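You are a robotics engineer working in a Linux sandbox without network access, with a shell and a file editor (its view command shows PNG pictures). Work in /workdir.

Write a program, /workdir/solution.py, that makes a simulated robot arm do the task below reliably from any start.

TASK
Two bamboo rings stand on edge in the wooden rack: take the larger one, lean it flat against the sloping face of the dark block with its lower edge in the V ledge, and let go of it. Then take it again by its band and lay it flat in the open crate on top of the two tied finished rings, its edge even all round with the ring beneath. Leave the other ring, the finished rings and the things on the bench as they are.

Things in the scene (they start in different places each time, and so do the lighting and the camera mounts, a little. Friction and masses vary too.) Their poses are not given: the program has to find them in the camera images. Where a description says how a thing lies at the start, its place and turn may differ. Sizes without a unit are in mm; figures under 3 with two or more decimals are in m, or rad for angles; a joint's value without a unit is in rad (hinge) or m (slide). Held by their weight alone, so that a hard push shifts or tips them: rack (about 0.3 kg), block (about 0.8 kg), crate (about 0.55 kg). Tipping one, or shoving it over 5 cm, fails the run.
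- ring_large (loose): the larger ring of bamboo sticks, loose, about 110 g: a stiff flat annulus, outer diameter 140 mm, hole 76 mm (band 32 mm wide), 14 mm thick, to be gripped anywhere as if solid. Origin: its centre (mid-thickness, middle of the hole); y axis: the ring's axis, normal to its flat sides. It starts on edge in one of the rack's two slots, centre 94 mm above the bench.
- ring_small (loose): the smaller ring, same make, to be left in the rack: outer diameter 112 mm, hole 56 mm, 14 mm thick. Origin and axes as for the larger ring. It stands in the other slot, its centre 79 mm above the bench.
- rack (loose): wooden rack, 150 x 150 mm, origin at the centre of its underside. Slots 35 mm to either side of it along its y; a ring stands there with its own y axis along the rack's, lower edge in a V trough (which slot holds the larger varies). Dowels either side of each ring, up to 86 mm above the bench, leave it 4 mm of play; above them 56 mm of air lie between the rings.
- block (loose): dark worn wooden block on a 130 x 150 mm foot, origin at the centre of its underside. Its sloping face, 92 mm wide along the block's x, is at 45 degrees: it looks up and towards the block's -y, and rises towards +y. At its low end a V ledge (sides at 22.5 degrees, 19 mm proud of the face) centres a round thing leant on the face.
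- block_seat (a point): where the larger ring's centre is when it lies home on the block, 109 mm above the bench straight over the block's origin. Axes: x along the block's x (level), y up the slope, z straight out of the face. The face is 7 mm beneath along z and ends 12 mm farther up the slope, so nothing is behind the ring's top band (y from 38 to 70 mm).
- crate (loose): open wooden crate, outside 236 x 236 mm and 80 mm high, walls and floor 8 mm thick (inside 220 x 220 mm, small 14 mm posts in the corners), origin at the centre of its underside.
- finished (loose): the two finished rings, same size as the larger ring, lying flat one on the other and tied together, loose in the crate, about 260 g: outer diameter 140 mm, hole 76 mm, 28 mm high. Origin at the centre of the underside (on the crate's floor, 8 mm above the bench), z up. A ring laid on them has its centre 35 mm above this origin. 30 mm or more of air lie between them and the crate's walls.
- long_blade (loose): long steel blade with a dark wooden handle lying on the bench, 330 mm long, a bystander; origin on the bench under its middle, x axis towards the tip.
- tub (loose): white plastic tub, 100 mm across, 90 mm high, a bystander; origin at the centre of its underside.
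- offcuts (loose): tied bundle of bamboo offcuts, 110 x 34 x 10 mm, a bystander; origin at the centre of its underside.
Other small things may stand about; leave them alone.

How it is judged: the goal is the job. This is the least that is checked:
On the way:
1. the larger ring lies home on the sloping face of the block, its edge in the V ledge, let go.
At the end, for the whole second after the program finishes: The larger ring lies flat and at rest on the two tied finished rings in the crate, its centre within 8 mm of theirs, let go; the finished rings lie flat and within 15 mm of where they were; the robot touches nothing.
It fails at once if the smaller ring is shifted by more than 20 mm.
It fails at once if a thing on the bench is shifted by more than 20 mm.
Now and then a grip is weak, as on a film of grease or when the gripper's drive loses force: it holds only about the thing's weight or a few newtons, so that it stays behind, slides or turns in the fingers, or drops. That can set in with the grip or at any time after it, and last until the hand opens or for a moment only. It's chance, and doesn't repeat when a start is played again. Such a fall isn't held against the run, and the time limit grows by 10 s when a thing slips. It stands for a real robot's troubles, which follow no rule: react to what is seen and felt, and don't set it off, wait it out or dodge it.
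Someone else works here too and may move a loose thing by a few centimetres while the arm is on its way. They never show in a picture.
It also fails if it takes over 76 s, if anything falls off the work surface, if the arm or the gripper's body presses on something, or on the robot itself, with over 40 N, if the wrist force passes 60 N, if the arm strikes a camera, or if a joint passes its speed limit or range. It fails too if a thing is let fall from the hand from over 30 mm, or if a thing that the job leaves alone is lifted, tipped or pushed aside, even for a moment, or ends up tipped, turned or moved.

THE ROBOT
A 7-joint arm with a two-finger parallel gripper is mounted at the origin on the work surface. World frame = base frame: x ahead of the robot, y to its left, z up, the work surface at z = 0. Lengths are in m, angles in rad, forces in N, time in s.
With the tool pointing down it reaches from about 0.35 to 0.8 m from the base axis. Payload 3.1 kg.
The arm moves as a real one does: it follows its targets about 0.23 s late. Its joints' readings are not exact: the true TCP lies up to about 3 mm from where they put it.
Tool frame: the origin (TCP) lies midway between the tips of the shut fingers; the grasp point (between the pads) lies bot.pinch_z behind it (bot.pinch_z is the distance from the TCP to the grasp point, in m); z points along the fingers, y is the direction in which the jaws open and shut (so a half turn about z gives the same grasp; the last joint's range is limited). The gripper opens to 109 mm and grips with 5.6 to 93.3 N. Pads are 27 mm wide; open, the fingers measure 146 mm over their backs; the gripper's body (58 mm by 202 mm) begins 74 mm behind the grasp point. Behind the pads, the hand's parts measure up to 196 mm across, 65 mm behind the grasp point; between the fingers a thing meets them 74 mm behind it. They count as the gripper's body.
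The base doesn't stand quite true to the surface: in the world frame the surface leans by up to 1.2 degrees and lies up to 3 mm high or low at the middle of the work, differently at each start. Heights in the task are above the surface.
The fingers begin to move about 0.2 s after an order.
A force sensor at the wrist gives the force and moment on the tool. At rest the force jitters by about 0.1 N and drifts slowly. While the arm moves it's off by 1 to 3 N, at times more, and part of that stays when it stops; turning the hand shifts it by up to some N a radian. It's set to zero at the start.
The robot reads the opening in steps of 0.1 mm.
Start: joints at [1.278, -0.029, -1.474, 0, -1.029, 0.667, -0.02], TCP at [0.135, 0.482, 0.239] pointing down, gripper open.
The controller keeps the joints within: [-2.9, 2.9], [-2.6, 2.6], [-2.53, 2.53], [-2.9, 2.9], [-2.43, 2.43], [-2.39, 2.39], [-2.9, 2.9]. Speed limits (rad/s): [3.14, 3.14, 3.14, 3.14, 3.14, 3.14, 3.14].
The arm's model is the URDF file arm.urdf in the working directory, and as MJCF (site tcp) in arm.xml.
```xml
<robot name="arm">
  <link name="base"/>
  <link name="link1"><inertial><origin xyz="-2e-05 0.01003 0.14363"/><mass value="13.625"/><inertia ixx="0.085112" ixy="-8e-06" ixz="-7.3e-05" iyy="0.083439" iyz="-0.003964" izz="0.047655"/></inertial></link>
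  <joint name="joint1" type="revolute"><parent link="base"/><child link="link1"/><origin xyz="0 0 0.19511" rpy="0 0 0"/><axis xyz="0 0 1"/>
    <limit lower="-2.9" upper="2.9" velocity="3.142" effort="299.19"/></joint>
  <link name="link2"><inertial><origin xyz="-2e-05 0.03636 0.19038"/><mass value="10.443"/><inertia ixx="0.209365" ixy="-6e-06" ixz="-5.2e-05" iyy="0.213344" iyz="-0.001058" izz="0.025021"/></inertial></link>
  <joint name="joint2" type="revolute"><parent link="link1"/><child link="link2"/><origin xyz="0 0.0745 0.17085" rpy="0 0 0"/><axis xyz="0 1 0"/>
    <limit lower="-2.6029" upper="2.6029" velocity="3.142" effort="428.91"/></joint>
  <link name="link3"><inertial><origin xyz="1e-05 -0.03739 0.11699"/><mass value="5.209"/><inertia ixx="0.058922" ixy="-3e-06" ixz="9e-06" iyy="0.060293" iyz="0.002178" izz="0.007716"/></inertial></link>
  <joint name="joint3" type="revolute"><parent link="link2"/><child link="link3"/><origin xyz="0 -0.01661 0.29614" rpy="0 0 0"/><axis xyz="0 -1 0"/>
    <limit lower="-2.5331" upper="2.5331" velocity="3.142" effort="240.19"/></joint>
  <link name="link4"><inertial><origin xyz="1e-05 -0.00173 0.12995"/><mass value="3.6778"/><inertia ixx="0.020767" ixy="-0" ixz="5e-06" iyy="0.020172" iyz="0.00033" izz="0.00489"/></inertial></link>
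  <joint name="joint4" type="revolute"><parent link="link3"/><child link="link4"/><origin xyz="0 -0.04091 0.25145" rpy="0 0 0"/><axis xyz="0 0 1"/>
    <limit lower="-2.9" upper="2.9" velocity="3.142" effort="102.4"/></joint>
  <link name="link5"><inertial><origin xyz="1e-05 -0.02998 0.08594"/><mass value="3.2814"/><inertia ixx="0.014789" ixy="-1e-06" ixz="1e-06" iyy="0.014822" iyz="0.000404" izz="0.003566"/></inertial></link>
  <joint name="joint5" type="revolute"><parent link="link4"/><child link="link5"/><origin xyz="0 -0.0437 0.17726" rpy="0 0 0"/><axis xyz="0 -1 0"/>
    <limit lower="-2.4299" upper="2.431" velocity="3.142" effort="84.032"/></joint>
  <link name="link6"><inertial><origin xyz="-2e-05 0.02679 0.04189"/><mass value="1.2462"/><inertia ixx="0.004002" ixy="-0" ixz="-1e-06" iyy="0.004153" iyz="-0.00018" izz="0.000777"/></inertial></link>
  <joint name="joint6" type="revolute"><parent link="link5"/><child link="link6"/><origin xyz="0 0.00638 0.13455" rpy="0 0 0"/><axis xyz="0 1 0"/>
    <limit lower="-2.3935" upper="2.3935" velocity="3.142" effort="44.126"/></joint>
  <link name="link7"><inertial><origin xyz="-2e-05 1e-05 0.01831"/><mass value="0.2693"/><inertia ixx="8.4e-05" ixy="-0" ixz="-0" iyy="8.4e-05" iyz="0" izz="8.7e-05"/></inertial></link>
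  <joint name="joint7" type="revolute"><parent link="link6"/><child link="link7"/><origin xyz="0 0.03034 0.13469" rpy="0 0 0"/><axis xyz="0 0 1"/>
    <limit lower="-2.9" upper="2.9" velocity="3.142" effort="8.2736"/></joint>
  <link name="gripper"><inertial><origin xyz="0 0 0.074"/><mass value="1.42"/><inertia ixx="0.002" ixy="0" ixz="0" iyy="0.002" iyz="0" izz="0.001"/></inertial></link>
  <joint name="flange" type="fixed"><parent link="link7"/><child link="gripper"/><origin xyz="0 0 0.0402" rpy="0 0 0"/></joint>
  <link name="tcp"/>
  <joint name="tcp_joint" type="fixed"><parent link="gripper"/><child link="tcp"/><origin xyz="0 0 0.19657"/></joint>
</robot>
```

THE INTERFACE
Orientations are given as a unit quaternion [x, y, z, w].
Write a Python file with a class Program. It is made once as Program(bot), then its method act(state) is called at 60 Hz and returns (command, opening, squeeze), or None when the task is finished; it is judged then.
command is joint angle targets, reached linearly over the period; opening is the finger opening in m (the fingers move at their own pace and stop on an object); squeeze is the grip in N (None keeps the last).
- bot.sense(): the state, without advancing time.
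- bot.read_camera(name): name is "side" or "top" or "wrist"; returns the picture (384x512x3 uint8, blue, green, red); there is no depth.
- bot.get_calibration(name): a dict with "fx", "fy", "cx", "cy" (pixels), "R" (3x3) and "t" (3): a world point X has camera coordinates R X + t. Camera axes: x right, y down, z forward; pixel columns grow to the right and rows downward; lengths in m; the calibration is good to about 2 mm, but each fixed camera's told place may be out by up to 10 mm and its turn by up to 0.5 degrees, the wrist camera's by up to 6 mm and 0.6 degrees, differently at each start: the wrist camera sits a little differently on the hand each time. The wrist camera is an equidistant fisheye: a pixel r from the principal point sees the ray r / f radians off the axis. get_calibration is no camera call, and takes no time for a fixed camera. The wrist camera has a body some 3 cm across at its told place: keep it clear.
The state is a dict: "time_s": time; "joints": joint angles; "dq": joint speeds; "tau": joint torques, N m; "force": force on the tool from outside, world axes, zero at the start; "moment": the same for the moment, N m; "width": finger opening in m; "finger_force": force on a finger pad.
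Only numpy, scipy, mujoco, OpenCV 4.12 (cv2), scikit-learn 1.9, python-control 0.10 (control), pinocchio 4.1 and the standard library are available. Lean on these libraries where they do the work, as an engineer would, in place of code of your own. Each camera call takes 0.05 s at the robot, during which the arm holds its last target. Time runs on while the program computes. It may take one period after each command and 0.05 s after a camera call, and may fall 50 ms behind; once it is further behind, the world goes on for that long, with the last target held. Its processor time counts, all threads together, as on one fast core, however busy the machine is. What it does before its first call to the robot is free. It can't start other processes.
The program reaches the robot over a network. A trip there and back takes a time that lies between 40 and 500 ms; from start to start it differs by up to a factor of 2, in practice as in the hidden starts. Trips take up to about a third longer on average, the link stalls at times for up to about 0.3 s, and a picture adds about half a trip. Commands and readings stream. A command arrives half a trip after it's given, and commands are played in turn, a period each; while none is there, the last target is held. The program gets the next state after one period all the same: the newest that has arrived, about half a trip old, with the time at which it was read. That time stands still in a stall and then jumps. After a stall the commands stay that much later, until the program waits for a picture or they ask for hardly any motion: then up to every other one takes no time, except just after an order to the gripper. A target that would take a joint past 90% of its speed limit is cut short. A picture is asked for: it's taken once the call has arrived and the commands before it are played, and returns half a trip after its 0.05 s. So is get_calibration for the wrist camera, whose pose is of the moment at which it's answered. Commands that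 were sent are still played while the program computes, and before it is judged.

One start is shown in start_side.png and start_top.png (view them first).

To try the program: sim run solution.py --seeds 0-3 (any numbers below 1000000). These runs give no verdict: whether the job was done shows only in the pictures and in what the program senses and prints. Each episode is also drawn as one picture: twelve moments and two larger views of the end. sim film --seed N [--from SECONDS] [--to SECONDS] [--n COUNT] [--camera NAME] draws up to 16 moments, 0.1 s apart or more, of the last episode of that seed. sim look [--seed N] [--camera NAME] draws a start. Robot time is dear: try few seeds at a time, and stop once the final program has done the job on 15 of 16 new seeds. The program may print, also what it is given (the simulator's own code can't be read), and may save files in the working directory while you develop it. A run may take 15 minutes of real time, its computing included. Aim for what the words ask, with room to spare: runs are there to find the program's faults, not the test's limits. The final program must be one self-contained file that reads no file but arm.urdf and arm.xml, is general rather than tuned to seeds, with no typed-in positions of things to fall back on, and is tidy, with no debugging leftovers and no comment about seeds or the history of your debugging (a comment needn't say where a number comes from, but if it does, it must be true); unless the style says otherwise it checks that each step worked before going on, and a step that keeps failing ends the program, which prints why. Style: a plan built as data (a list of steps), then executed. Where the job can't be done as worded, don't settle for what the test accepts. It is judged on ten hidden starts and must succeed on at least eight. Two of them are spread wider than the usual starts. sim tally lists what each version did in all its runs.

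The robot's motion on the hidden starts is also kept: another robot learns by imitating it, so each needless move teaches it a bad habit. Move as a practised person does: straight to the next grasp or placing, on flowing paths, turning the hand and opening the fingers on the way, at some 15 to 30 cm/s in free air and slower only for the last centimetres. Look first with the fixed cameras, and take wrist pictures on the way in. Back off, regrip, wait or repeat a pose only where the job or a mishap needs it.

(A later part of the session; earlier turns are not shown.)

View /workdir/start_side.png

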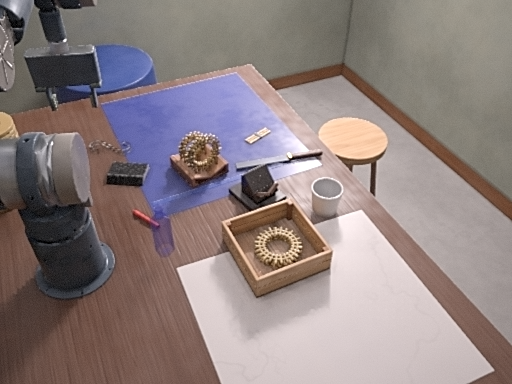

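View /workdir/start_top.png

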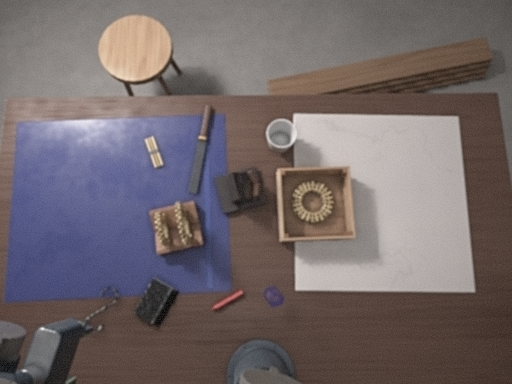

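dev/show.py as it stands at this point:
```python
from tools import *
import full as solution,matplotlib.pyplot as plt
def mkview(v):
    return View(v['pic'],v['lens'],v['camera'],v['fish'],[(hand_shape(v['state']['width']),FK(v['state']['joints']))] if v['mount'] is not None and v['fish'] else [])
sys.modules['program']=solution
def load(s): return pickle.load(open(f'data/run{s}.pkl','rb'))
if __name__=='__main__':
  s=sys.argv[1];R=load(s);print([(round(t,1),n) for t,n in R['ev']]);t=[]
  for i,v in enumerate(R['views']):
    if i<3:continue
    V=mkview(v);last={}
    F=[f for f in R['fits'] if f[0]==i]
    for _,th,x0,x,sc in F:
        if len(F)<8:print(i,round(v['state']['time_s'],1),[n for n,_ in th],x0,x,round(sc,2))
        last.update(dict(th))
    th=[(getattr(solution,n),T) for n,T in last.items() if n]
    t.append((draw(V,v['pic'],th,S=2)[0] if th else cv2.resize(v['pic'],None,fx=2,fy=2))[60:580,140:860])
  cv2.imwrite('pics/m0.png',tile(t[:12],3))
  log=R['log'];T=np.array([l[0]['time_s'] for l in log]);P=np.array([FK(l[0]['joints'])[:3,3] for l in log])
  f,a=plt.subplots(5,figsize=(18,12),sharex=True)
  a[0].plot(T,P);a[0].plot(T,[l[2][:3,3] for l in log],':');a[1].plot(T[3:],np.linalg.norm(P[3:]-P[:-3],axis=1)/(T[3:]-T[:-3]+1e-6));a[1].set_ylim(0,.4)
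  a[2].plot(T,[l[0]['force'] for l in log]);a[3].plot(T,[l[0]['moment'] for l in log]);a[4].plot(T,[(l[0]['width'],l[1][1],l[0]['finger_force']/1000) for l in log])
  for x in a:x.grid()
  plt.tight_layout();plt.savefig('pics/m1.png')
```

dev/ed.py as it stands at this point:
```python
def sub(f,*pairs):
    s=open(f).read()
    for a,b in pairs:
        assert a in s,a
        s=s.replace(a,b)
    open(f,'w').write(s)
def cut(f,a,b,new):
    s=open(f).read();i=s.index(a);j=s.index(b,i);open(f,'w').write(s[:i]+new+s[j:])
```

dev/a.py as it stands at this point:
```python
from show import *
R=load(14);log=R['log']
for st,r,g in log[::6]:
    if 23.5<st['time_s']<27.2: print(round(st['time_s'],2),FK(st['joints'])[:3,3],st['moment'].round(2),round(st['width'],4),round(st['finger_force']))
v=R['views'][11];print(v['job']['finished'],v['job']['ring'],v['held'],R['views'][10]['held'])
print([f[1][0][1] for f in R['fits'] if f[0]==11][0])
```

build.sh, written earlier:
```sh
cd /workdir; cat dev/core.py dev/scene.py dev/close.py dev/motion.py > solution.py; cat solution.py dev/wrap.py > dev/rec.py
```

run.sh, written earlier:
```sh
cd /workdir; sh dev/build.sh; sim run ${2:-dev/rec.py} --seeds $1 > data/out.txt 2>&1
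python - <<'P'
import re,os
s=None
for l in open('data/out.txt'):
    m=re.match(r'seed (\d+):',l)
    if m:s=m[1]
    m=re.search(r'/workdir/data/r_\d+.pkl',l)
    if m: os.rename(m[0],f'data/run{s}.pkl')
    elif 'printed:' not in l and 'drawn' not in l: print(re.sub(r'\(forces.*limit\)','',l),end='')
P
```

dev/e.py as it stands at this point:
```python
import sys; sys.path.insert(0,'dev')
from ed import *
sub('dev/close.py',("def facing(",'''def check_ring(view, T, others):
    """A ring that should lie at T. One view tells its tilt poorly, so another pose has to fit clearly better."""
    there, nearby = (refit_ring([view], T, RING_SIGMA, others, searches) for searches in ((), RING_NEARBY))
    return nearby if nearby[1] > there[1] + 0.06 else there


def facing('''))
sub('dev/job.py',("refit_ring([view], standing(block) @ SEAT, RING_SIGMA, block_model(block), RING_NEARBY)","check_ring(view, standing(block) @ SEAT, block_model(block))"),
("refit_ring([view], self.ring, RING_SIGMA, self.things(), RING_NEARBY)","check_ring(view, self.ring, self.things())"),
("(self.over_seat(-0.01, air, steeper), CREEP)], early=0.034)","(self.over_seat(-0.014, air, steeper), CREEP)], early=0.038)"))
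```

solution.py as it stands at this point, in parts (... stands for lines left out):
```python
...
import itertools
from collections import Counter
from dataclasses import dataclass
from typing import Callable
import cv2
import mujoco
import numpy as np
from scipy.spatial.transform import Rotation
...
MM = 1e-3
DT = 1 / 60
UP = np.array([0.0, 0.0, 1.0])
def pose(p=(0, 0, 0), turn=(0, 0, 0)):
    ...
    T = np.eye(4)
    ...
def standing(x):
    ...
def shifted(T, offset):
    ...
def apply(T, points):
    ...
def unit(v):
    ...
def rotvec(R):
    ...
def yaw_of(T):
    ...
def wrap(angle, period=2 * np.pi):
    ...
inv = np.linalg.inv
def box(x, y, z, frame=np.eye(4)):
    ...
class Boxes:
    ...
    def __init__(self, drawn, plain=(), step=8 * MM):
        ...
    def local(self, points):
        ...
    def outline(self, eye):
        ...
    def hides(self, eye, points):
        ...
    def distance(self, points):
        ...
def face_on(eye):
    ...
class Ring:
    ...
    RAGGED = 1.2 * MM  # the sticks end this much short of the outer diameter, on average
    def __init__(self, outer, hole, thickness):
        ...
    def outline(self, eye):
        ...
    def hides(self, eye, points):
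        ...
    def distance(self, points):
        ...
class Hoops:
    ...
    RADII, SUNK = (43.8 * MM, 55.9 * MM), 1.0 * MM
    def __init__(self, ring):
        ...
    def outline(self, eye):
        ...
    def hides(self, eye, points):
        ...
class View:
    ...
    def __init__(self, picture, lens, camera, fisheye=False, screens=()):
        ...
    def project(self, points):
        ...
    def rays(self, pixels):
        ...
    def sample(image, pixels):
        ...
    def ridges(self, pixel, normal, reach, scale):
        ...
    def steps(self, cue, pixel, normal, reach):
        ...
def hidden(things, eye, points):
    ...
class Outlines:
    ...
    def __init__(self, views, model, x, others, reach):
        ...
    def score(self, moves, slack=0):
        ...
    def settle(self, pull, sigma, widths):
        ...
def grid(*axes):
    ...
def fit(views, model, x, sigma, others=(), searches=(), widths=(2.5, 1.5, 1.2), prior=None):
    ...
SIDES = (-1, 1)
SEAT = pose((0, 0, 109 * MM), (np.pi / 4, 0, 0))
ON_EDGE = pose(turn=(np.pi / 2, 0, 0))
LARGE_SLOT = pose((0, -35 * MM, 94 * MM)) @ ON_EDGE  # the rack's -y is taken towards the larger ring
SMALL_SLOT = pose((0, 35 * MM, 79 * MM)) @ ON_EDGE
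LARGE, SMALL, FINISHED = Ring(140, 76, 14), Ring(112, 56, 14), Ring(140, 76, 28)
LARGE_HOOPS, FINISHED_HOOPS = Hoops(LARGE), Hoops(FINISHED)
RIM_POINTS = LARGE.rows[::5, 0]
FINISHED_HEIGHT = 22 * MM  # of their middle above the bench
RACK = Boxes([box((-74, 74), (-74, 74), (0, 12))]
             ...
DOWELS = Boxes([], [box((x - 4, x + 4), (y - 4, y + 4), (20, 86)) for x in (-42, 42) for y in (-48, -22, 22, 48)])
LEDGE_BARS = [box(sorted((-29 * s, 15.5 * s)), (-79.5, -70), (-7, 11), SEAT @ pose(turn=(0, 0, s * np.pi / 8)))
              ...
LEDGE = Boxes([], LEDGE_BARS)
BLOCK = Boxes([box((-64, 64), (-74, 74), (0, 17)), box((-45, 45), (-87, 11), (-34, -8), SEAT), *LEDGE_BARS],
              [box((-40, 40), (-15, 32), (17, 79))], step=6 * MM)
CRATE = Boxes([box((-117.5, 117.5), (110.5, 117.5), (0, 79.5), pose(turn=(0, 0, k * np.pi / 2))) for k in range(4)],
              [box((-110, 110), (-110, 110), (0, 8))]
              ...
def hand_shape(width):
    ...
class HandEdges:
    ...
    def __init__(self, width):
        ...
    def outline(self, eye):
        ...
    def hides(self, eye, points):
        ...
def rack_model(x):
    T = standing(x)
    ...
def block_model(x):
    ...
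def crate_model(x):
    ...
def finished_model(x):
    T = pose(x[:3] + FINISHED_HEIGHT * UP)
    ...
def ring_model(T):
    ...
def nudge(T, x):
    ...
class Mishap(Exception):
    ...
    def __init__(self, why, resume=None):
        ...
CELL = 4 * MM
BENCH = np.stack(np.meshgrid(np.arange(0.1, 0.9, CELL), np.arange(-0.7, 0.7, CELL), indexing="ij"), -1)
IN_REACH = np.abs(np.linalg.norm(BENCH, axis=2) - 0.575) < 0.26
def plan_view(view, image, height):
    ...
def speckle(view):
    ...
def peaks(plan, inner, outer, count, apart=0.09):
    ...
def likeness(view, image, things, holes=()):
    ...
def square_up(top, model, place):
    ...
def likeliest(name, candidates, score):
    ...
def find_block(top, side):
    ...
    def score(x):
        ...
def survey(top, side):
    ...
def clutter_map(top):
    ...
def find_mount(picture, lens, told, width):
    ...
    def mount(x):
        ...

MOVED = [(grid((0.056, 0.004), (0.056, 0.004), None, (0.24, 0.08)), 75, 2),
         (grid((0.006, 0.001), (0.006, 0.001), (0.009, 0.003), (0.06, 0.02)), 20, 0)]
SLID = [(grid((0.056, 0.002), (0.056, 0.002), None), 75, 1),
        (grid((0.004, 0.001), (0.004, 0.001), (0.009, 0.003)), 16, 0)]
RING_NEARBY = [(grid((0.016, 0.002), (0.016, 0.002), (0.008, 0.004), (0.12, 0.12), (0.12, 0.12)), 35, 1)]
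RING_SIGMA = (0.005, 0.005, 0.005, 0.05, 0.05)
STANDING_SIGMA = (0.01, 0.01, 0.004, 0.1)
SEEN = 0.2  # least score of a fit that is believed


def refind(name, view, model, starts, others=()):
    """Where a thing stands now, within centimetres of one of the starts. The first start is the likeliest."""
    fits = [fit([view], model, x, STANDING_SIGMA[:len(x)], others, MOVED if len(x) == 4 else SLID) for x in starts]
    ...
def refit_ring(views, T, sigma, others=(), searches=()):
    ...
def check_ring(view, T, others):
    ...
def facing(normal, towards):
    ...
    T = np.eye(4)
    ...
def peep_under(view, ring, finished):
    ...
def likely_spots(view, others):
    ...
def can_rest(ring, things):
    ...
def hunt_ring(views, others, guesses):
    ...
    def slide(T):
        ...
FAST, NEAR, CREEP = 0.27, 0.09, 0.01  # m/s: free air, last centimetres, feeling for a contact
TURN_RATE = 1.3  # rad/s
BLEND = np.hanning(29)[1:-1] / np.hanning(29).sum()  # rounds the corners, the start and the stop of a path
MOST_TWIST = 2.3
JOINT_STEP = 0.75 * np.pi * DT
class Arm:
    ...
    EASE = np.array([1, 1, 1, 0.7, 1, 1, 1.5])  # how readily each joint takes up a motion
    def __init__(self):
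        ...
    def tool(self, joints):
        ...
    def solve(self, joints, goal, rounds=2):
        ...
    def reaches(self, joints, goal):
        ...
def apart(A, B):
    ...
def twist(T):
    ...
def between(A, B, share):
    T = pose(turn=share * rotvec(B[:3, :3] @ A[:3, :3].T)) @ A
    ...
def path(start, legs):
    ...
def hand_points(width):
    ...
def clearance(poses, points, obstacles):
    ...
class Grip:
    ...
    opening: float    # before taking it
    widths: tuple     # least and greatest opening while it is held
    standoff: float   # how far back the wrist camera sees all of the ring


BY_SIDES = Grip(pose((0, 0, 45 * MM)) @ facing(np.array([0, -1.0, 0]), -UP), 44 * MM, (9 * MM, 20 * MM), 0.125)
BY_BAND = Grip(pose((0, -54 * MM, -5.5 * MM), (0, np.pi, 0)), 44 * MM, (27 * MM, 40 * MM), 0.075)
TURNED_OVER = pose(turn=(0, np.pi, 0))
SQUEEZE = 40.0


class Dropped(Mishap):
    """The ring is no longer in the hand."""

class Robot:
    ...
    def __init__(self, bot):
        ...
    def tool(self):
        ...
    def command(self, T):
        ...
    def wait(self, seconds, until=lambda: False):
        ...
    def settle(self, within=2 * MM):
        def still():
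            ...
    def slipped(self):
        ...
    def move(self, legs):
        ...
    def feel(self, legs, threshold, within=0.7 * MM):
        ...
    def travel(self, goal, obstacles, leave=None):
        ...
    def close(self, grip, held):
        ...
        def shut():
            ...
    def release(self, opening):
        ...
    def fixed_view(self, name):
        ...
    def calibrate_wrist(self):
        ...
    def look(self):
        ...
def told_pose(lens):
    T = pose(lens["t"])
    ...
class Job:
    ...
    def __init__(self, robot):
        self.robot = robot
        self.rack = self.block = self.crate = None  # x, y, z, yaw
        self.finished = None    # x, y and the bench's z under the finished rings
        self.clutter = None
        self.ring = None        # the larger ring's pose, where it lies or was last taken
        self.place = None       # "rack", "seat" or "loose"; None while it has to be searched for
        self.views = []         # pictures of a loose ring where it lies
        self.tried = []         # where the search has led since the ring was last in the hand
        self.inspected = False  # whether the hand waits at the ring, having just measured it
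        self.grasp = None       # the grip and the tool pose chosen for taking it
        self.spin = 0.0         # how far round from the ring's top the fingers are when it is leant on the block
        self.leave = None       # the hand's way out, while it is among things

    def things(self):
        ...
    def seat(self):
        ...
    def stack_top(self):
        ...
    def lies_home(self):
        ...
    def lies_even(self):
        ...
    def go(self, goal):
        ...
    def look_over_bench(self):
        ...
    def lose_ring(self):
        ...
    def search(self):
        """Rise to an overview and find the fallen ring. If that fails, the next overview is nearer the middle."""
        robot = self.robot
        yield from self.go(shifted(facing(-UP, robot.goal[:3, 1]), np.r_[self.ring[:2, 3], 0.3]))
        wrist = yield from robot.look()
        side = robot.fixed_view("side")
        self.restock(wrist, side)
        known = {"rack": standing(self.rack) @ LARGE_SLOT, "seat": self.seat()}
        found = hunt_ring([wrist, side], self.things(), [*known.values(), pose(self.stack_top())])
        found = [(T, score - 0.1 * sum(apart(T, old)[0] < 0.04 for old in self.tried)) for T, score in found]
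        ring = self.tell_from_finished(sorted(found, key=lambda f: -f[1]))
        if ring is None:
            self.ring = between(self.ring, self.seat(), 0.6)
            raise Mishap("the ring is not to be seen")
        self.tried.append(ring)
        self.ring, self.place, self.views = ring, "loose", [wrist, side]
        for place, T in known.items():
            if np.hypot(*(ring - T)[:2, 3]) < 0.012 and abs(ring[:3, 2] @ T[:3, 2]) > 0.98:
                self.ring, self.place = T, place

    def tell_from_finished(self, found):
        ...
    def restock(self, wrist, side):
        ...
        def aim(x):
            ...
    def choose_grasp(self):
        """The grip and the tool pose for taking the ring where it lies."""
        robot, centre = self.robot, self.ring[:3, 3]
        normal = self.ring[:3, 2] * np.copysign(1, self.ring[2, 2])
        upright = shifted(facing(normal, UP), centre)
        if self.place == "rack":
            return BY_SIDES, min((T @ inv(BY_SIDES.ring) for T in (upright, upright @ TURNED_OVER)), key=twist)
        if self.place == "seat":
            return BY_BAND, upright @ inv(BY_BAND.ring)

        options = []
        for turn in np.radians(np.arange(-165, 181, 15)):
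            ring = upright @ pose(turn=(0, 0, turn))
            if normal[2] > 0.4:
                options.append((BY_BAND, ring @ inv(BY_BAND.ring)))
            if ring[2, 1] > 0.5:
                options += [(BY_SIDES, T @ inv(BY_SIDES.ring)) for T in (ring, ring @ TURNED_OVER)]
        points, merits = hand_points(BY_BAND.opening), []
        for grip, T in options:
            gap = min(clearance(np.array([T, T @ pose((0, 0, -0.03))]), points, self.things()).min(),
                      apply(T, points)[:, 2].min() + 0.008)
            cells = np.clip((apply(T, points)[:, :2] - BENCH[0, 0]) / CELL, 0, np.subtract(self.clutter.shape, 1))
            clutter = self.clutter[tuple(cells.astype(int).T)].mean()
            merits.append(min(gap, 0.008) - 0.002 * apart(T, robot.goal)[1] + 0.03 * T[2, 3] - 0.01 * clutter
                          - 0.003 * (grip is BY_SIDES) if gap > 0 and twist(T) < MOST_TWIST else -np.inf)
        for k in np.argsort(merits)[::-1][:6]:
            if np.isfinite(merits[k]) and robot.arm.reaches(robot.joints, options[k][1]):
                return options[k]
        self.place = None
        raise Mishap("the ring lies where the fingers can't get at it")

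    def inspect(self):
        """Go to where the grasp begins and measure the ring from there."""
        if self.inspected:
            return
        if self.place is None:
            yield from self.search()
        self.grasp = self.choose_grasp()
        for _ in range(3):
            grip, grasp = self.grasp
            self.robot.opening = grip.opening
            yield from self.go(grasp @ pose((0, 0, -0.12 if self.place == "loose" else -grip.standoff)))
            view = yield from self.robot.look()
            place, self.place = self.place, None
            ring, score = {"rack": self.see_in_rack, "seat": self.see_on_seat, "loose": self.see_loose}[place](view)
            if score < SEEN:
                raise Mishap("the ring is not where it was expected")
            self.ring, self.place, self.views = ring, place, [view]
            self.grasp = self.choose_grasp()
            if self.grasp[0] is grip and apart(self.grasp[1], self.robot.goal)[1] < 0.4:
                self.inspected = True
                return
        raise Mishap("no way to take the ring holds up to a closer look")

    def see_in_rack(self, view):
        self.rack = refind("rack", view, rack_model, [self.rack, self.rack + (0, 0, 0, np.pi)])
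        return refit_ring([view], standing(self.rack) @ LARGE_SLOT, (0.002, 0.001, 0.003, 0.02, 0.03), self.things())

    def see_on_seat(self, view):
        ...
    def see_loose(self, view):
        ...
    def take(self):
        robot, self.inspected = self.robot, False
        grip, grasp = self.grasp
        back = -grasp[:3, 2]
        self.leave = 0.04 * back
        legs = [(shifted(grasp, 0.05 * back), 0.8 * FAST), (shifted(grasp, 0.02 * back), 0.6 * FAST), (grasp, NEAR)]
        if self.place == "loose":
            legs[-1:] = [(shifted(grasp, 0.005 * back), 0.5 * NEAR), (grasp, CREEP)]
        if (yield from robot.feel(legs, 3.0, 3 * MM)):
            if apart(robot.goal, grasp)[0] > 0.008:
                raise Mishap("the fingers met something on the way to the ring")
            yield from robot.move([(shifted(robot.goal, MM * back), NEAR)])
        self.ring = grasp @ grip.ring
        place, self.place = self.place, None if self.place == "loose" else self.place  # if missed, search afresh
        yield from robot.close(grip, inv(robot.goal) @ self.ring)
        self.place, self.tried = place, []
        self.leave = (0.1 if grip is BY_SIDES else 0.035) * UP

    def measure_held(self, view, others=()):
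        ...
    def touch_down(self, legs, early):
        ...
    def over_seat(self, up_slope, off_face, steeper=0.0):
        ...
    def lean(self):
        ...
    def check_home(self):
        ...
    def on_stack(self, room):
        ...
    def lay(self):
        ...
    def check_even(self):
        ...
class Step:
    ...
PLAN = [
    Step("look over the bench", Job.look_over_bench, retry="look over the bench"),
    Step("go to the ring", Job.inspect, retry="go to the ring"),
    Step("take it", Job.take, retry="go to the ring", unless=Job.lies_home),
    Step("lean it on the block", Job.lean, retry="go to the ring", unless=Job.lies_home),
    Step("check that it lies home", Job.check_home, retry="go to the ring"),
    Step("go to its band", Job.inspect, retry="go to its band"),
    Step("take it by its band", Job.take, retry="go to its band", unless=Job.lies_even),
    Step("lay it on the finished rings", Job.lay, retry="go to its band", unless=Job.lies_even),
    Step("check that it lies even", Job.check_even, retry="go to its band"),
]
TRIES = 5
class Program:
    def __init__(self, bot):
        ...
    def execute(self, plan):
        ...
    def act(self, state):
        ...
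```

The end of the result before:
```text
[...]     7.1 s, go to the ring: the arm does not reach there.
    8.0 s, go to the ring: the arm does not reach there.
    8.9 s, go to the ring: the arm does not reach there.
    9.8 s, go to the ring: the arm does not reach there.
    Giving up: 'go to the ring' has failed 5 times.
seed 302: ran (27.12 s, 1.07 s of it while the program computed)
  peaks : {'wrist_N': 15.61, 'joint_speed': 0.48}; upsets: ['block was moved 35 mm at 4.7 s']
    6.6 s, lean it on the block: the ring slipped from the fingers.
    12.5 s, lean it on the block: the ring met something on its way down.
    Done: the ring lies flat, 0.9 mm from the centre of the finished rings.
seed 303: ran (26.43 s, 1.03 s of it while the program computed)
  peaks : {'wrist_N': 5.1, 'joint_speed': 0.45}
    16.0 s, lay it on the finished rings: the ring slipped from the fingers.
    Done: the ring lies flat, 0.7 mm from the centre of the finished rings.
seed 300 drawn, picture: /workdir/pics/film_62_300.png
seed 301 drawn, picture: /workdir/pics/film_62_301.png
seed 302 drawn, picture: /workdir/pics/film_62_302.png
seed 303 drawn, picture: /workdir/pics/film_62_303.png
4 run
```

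```bash
cd /workdir; sh dev/run.sh 301; python dev/show.py 301
```

View /workdir/pics/film_62_301.png

View /workdir/pics/m0.png

```text
seed 301: ran (29.72 s, 2.65 s of it while the program computed)
  peaks : {'wrist_N': 4.03, 'joint_speed': 0.39}; upsets: ['block was moved 23 mm at 10.8 s']
    3.3 s, go to the ring: the ring is not where it was expected.
    touch 0.0 0.026 [0.5 1.6 2.2] -1.7 -1.3
    seat [ 2.9  0.6 -0.4]
    18.4 s, lay it on the finished rings: the ring slipped from the fingers.
    laid [ 0.3 -0.2  5.5]
    peep []
    Done: the ring lies flat, 0.3 mm from the centre of the finished rings.
1 run
[(0.0, 'look over the bench'), (0.4, 'go to the ring'), (3.3, 'go to the ring'), (7.0, 'take it'), (9.0, 'lean it on the block'), (13.5, 'check that it lies home'), (15.9, 'go to its band'), (15.9, 'take it by its band'), (17.6, 'lay it on the finished rings'), (18.4, 'go to its band'), (19.6, 'take it by its band'), (21.3, 'lay it on the finished rings'), (26.8, 'check that it lies even')]
3 3.3 ['RACK', 'LARGE', 'SMALL'] [0.4488 0.2489 0.0001 3.6316] [ 0.4524  0.264  -0.      3.6192] 0.38
3 3.3 ['RACK', 'LARGE', 'SMALL'] [0.4488 0.2489 0.0001 6.7732] [0.4526 0.2649 0.0089 6.7566] 0.33
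3 3.3 ['LARGE', 'LARGE_HOOPS'] [0. 0. 0. 0. 0.] [ 0.0004 -0.0001 -0.0001 -0.0176  0.001 ] 0.19
6 7.0 ['RACK', 'LARGE', 'SMALL'] [0.4512 0.2645 0.0017 3.6237] [0.4531 0.2659 0.001  3.618 ] 0.4
6 7.0 ['RACK', 'LARGE', 'SMALL'] [0.4512 0.2645 0.0017 6.7653] [0.4534 0.2664 0.0095 6.7589] 0.36
6 7.0 ['LARGE', 'LARGE_HOOPS'] [0. 0. 0. 0. 0.] [ 0.0007 -0.     -0.0003 -0.0113 -0.0021] 0.22
7 11.5 ['LARGE', 'LARGE_HOOPS'] [0. 0. 0. 0. 0.] [-0.0017 -0.      0.0001  0.0021 -0.0007] 0.35
7 11.5 ['BLOCK'] [ 0.5629  0.0905 -0.0022  0.134 ] [ 0.5835  0.1035 -0.0044  0.1248] 0.41
8 13.1 ['BLOCK'] [ 0.5835  0.1035 -0.0044  0.1248] [ 0.5826  0.0978 -0.0117  0.1285] 0.39
9 15.9 ['BLOCK', 'LARGE', 'LARGE_HOOPS'] [ 0.5826  0.0978 -0.0117  0.1285] [ 0.5825  0.1022 -0.0005  0.1107] 0.42
9 15.9 ['LARGE', 'LARGE_HOOPS'] [0. 0. 0. 0. 0.] [ 0.0002  0.0001  0.0001 -0.0056  0.0137] 0.44
9 15.9 ['LARGE', 'LARGE_HOOPS'] [0. 0. 0. 0. 0.] [ 0.0002  0.0001  0.0001 -0.0056  0.0137] 0.44
9 15.9 ['BLOCK'] [ 0.5825  0.1022 -0.0005  0.1107] [ 0.58    0.1012 -0.0005  0.1325] 0.38
10 19.6 ['BLOCK', 'LARGE', 'LARGE_HOOPS'] [ 0.58    0.1012 -0.0005  0.1325] [0.5832 0.1027 0.0005 0.1169] 0.44
10 19.6 ['LARGE', 'LARGE_HOOPS'] [0. 0. 0. 0. 0.] [ 0.0002  0.0001 -0.0001 -0.0102  0.0077] 0.46
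10 19.6 ['LARGE', 'LARGE_HOOPS'] [0. 0. 0. 0. 0.] [ 0.0002  0.0001 -0.0001 -0.0102  0.0077] 0.46
10 19.6 ['BLOCK'] [0.5832 0.1027 0.0005 0.1169] [0.5811 0.1016 0.0005 0.1311] 0.4
11 24.1 ['LARGE', 'LARGE_HOOPS'] [0. 0. 0. 0. 0.] [-0.0008  0.0013 -0.0008 -0.005  -0.0474] 0.46
11 24.1 ['FINISHED', 'FINISHED_HOOPS'] [ 0.4289 -0.3033 -0.0004] [ 0.4539 -0.3197 -0.0004] 0.55
11 24.1 ['CRATE'] [ 0.4391 -0.3101 -0.0004 -2.0462] [ 0.4577 -0.3188 -0.0004 -2.0729] 0.34
```

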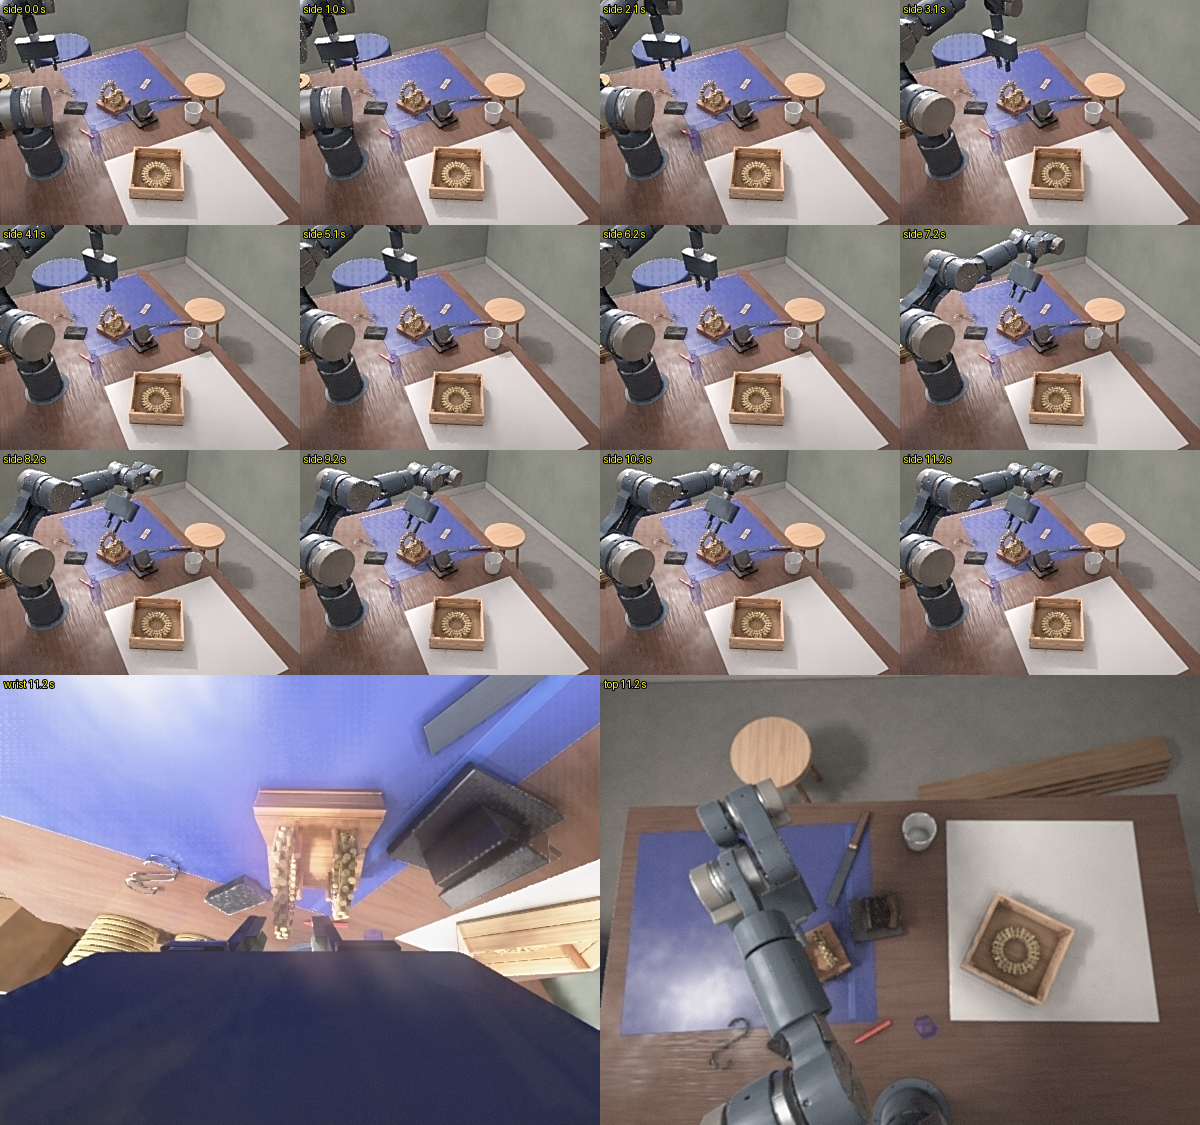

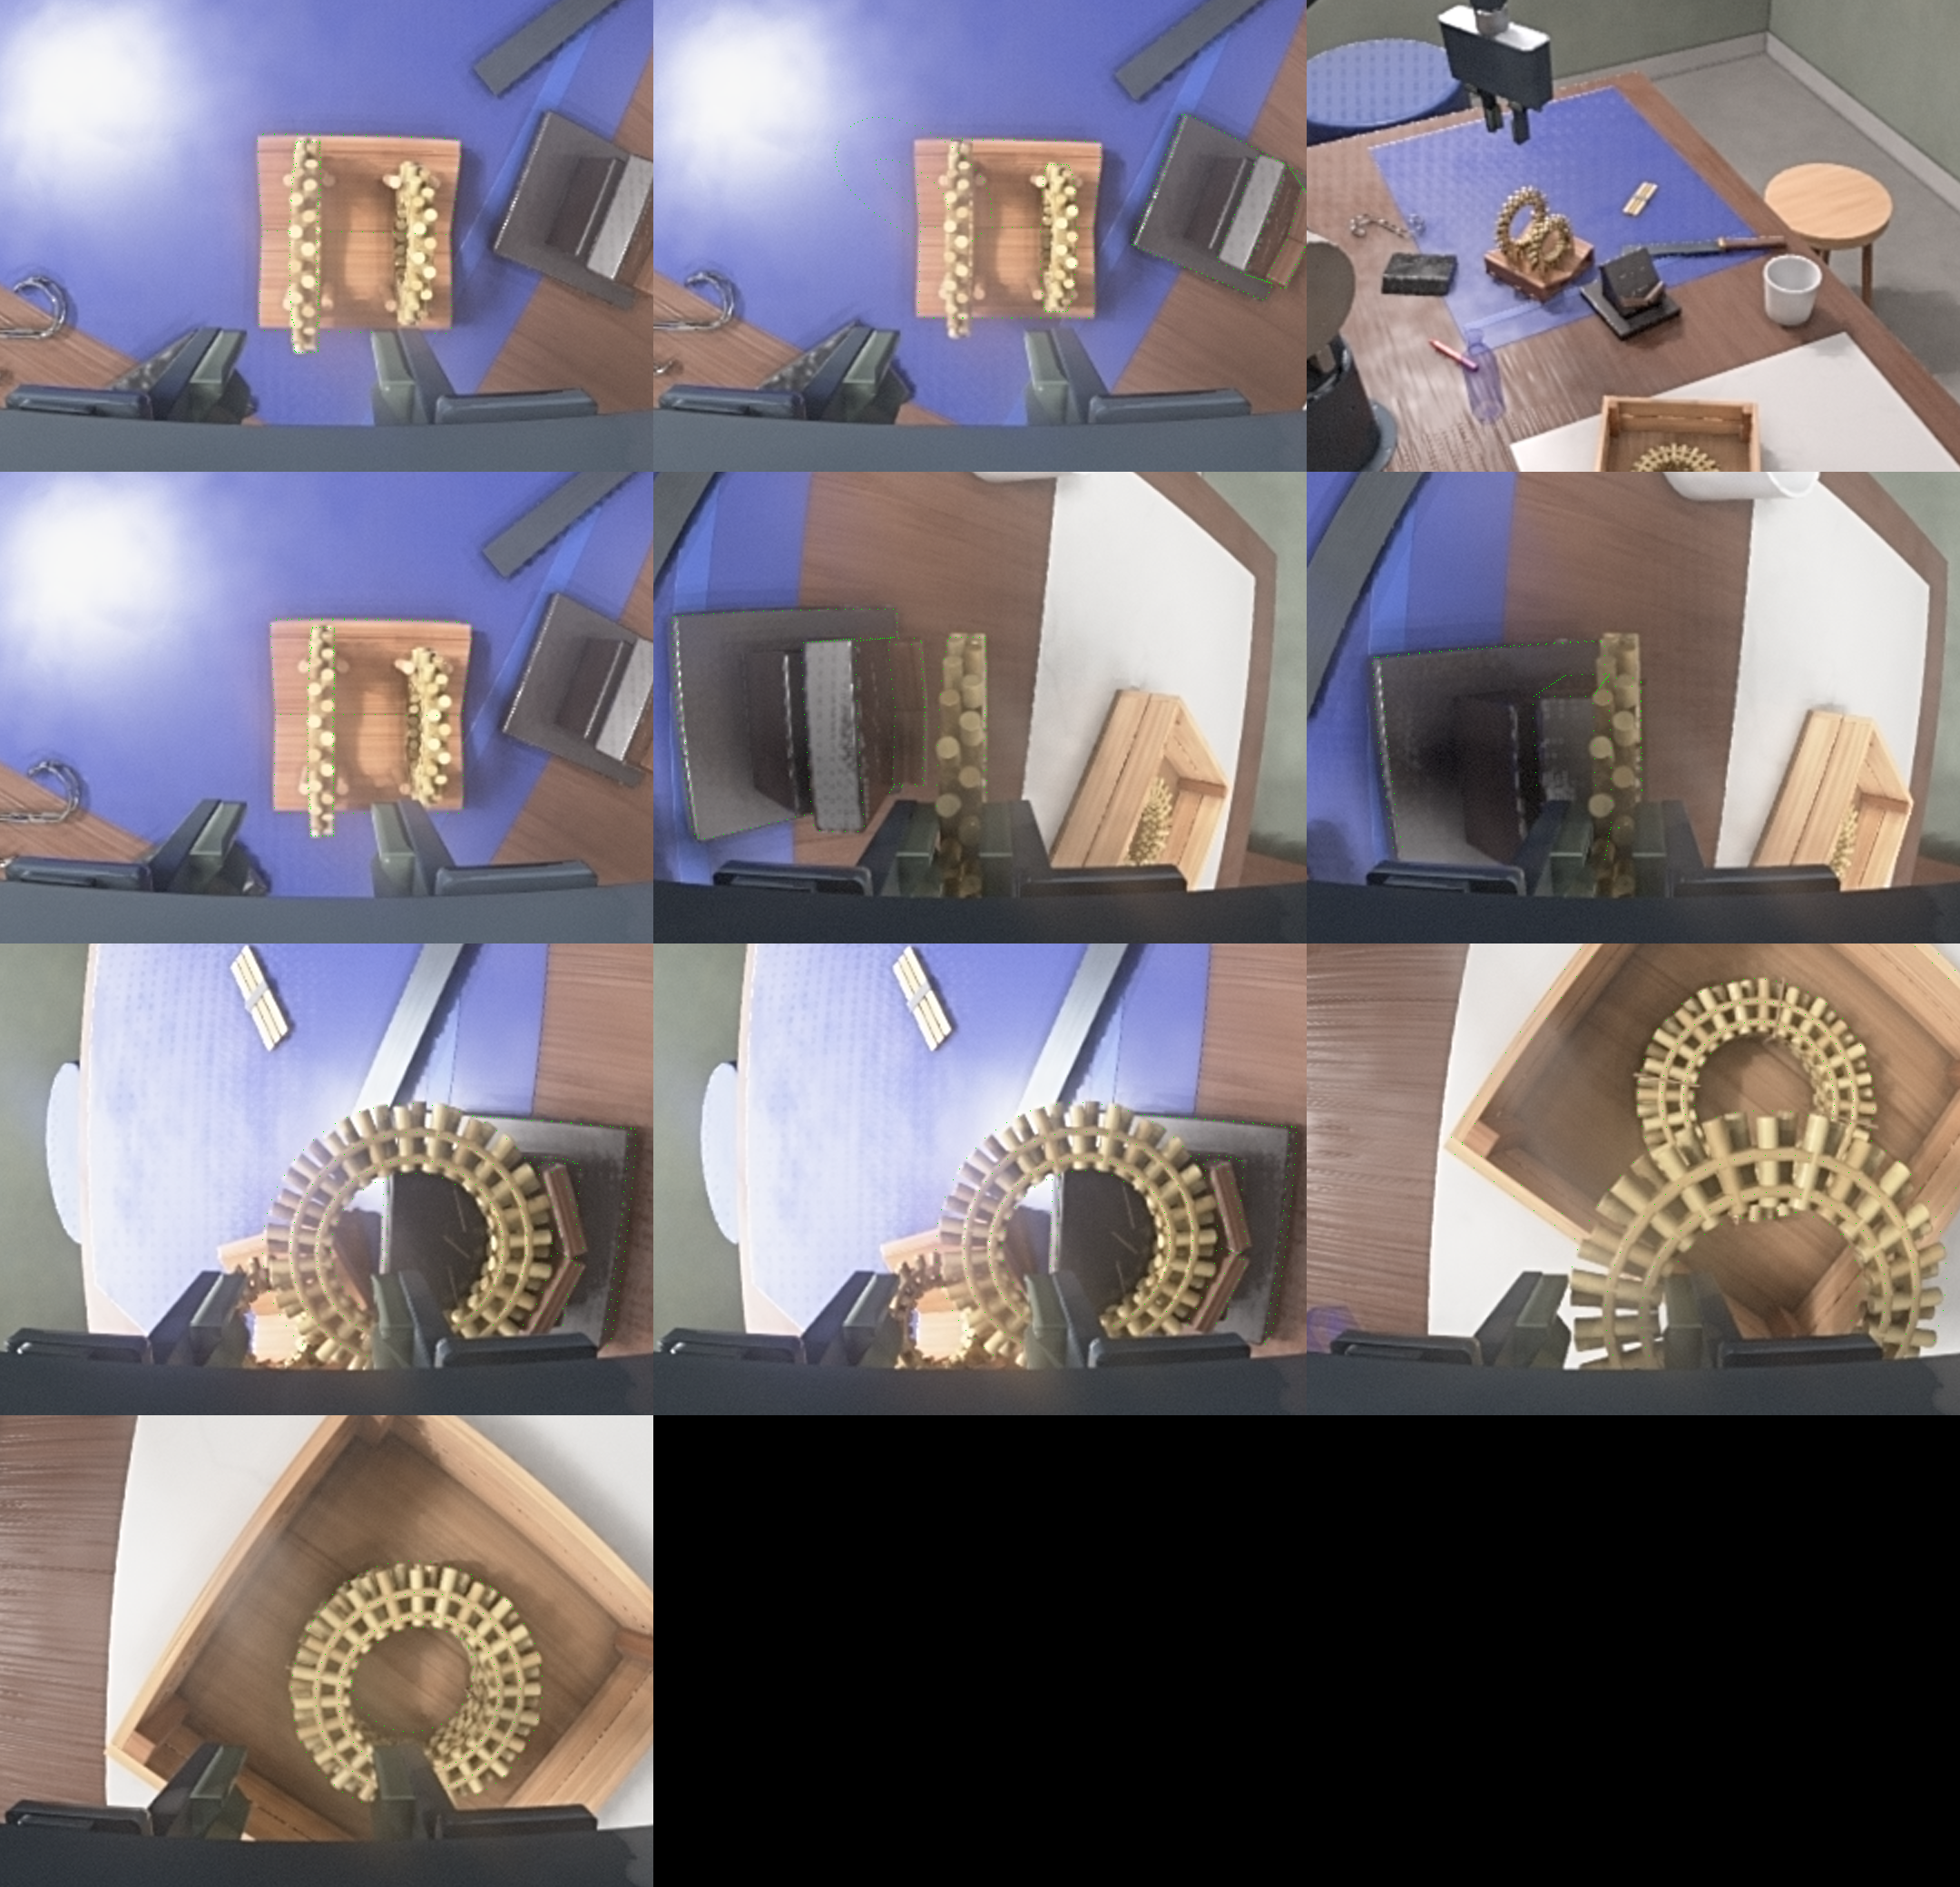

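```bash
cd /workdir; sim film --seed 302 --from 10.6 --to 15.1 --n 16 --camera wrist;  sim film --seed 302 --from 10.6 --to 15.1 --n 16 --camera side; python - <<'E'
import cv2,glob,numpy as np,os
f=sorted(glob.glob('pics/part_*_302.png'),key=os.path.getmtime)[-2:]
cv2.imwrite('pics/d.png',cv2.resize(np.hstack([cv2.imread(x) for x in f]),None,fx=.85,fy=.85,interpolation=cv2.INTER_AREA))
E
```

View /workdir/pics/d.png

```text
picture: /workdir/pics/part_8_302.png
picture: /workdir/pics/part_9_302.png
```

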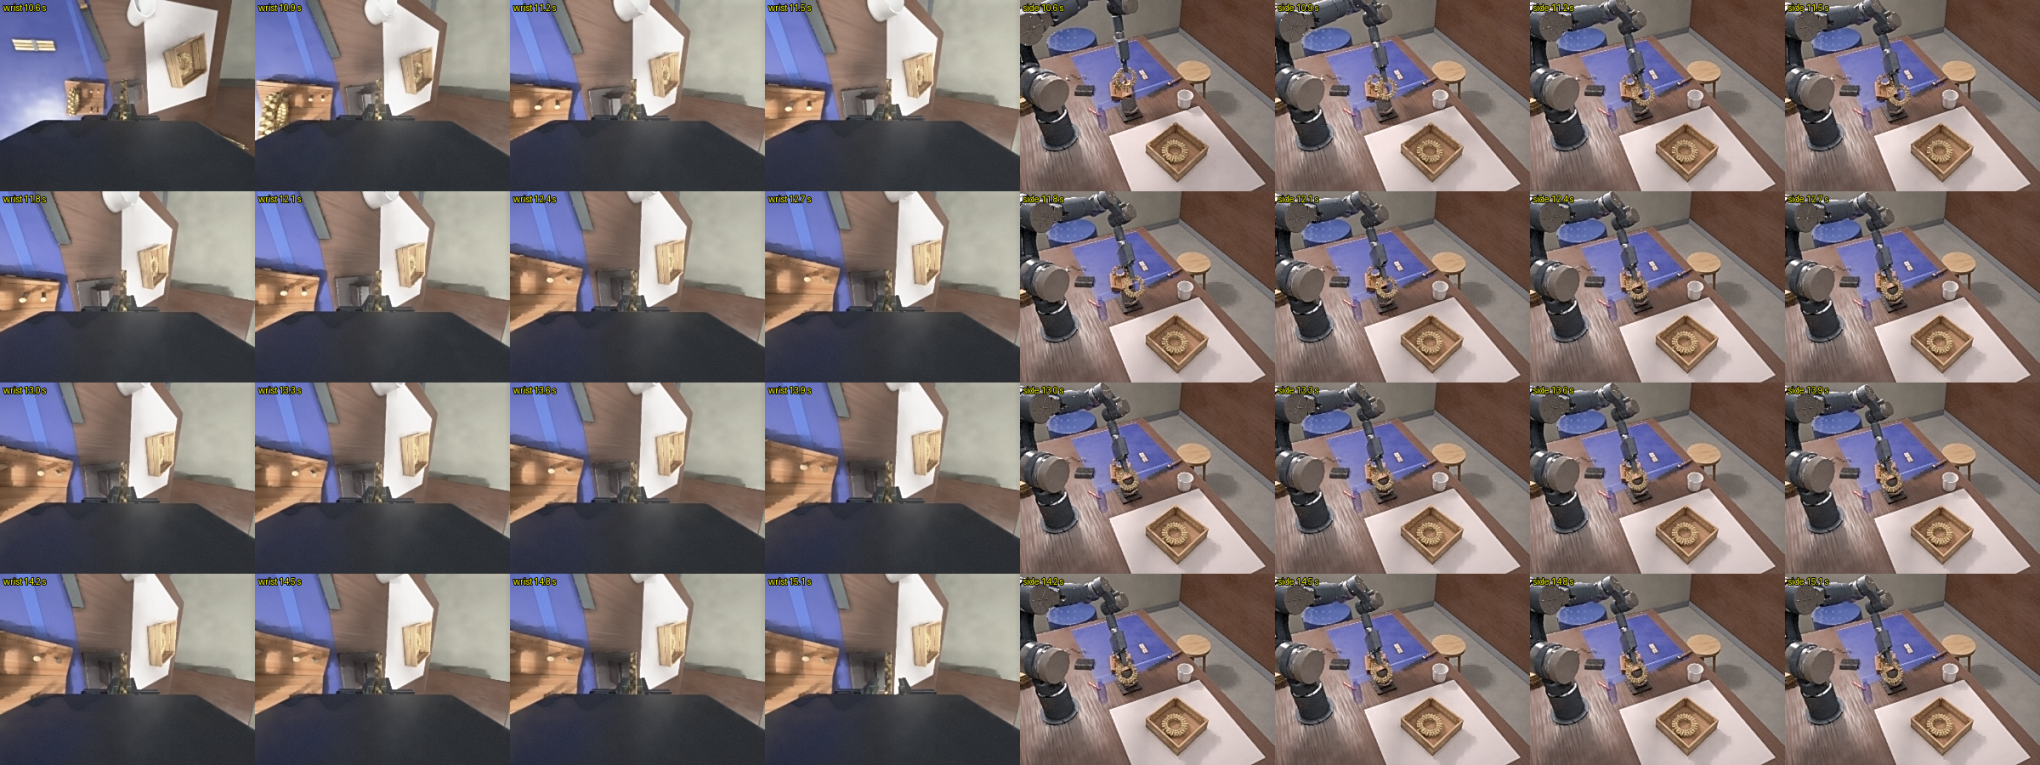

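```bash
cd /workdir; sim tally | tail -7; cat > dev/e.py <<'E'
import sys; sys.path.insert(0,'dev')
from ed import *
sub('dev/close.py',("STANDING_SIGMA =","SLOT_SIGMA = (0.002, 0.001, 0.003, 0.02, 0.03)\nSTANDING_SIGMA ="))
sub('dev/job.py',
("""        return refit_ring([view], standing(self.rack) @ LARGE_SLOT, (0.002, 0.001, 0.003, 0.02, 0.03), self.things())
""","""        ring, score = refit_ring([view], standing(self.rack) @ LARGE_SLOT, SLOT_SIGMA, self.things())
        return ring, 2.5 * score  # edge on against the rack's wood, a ring shows only faintly
"""),
("""        found = hunt_ring([wrist, side], self.things(), [*known.values(), pose(self.stack_top())])
""","""        found = hunt_ring([wrist, side], self.things(), [*known.values(), pose(self.stack_top())])
        found += [f for f in (refit_ring([wrist], T, SLOT_SIGMA, self.things()) for T in known.values()) if f[1] > SEEN]
"""),
("where the search has led since the ring was last in the hand","where the ring has been sought since it was last in the hand"),
("""        place, self.place = self.place, None if self.place == "loose" else self.place  # if missed, search afresh
""","""        place, self.place = self.place, None if self.tried else self.place  # after a second miss, search afresh
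        self.tried.append(self.ring)
"""),
("""            if np.isfinite(merits[k]) and robot.arm.reaches(robot.joints, options[k][1]):
                return options[k]
""","""            grip, T = options[k]
            if np.isfinite(merits[k]) and all(robot.arm.reaches(robot.joints, goal) for goal in (T, T @ HOVER)):
                return grip, T
"""),
("""grasp @ pose((0, 0, -0.12 if self.place == "loose" else -grip.standoff)))""","""grasp @ (HOVER if self.place == "loose" else pose((0, 0, -grip.standoff))))"""))
sub('dev/motion.py',("TURNED_OVER = ","HOVER = pose((0, 0, -0.12))  # from a grasp back to where a loose ring is looked at\nTURNED_OVER = "))
E
python dev/e.py; sh dev/build.sh; awk 'length>120{print FILENAME": "FNR}' solution.py
cat > dev/t10.py <<'E'
from show import *
class FR:
    goal=np.eye(4)
for f in [301,102,10,11,12,13,14,15]:
    R=load(f);Vs=R['views']
    for i in range(3,len(Vs)-1):
        if Vs[i]['fish'] and not Vs[i+1]['fish']:
            w,sd=mkview(Vs[i]),mkview(Vs[i+1]);r=FR();r.goal=facing(-UP,np.array([1.,0,0]));J=Job(r);vars(J).update(Vs[i]['job']);J.tried=[]
            def look():
                return w
                yield
            r.look=look;r.fixed_view=lambda n:sd;J.go=lambda g:();list(J.search())
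            print(f,J.place,J.ring[:3,3],[round(refit_ring([w],T,SLOT_SIGMA,J.things())[1],2) for T in(standing(J.rack)@LARGE_SLOT,J.seat())],round(J.see_in_rack(w)[1],2) if f in(10,11,301,102) else '')
E
python dev/t10.py
```

```text
version 10, solution.py: 4 runs, on seeds 100-103; peak wrist force 16 N, highest fall 0 mm, largest shift of a thing to be left alone 1 mm
version 11, dev/rec.py: 1 runs, on seeds 102; peak wrist force 2 N, highest fall 0 mm, largest shift of a thing to be left alone 0 mm
version 12, dev/rec.py: 4 runs, on seeds 102,104-106; peak wrist force 21 N, highest fall 0 mm, largest shift of a thing to be left alone 1 mm
version 13, solution.py: 8 runs, on seeds 200-207; peak wrist force 16 N, highest fall 0 mm, largest shift of a thing to be left alone 1 mm
version 14, dev/rec.py: 1 runs, on seeds 205; peak wrist force 23 N, highest fall 0 mm, largest shift of a thing to be left alone 2 mm
version 15, solution.py as it stands: 4 runs, on seeds 300-303; peak wrist force 16 N, highest fall 1 mm, largest shift of a thing to be left alone 2 mm
version 16, dev/rec.py: 1 runs, on seeds 301; peak wrist force 4 N, highest fall 1 mm, largest shift of a thing to be left alone 0 mm
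301 rack [0.435  0.2955 0.0957] [np.float64(0.13), np.float64(0.0)] 0.33
10 loose [0.6013 0.2395 0.0067] [np.float64(0.0), np.float64(-0.0)] 0.01
11 loose [0.4722 0.1276 0.0074] [np.float64(0.03), np.float64(0.0)] 0.07
12 loose [0.5905 0.1348 0.0661] [np.float64(0.03), np.float64(-0.0)] 
13 loose [ 0.461  -0.3018  0.0461] [np.float64(0.0), np.float64(0.03)] 
14 loose [ 0.5147 -0.1385  0.0086] [np.float64(0.01), np.float64(0.01)] 
15 loose [ 0.4807 -0.1353  0.01  ] [np.float64(-0.0), np.float64(0.02)]
```

```bash
cd /workdir; cat > dev/e.py <<'E'
import sys; sys.path.insert(0,'dev')
from ed import *
sub('dev/job.py',("""        found += [f for f in (refit_ring([wrist], T, SLOT_SIGMA, self.things()) for T in known.values()) if f[1] > SEEN]
""","""        for T in known.values():  # at these two places, half the evidence will do
            score = 2 * refit_ring([wrist], T, SLOT_SIGMA, self.things())[1]
            found += [(T, score)] * (score > SEEN)
"""),("found += [(T, score)] * (score > SEEN)","if score > SEEN:\n                found.append((T, score))"))
E
python dev/e.py; sh dev/build.sh; python dev/t10.py | cut -c1-45; sim run solution.py --seeds 301 | sed 's/(forces.*limit)//' | grep -v printed:;  sim run solution.py --seeds 400-403 | sed 's/(forces.*limit)//' | grep -v printed:
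```

```text
301 rack [0.435  0.2955 0.0957] [np.float64(0
10 loose [0.6013 0.2395 0.0067] [np.float64(0
11 loose [0.4722 0.1276 0.0074] [np.float64(0
12 loose [0.5905 0.1348 0.0661] [np.float64(0
13 loose [ 0.461  -0.3018  0.0461] [np.float6
14 loose [ 0.5147 -0.1385  0.0086] [np.float6
15 loose [ 0.4807 -0.1353  0.01  ] [np.float6
seed 301: ran (22.57 s, 1.01 s of it while the program computed)
  peaks : {'wrist_N': 9.56, 'joint_speed': 0.4}; upsets: ['block was moved 23 mm at 7.2 s']
    Done: the ring lies flat, 0.6 mm from the centre of the finished rings.
seed 301 drawn, picture: /workdir/pics/film_64_301.png
1 run
seed 400: ran (21.83 s, 1.04 s of it while the program computed)
  peaks : {'wrist_N': 8.5, 'joint_speed': 0.4}
    Done: the ring lies flat, 0.4 mm from the centre of the finished rings.
seed 401: ran (23.72 s, 1.0 s of it while the program computed)
  peaks : {'wrist_N': 17.57, 'joint_speed': 0.41}; upsets: ['block was moved 19 mm at 8.6 s']
    Done: the ring lies flat, 0.4 mm from the centre of the finished rings.
seed 402: ran (21.57 s, 0.91 s of it while the program computed)
  peaks : {'wrist_N': 8.48, 'joint_speed': 0.4}; upsets: ['block was moved 20 mm at 6.9 s']
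    Done: the ring lies flat, 0.9 mm from the centre of the finished rings.
seed 403: ran (23.15 s, 0.99 s of it while the program computed)
  peaks : {'wrist_N': 15.08, 'joint_speed': 0.47}; upsets: ['block was moved 28 mm at 8.0 s']
    Done: the ring lies flat, 1.1 mm from the centre of the finished rings.
seed 400 drawn, picture: /workdir/pics/film_68_400.png
seed 401 drawn, picture: /workdir/pics/film_68_401.png
seed 402 drawn, picture: /workdir/pics/film_68_402.png
seed 403 drawn, picture: /workdir/pics/film_68_403.png
4 run
```

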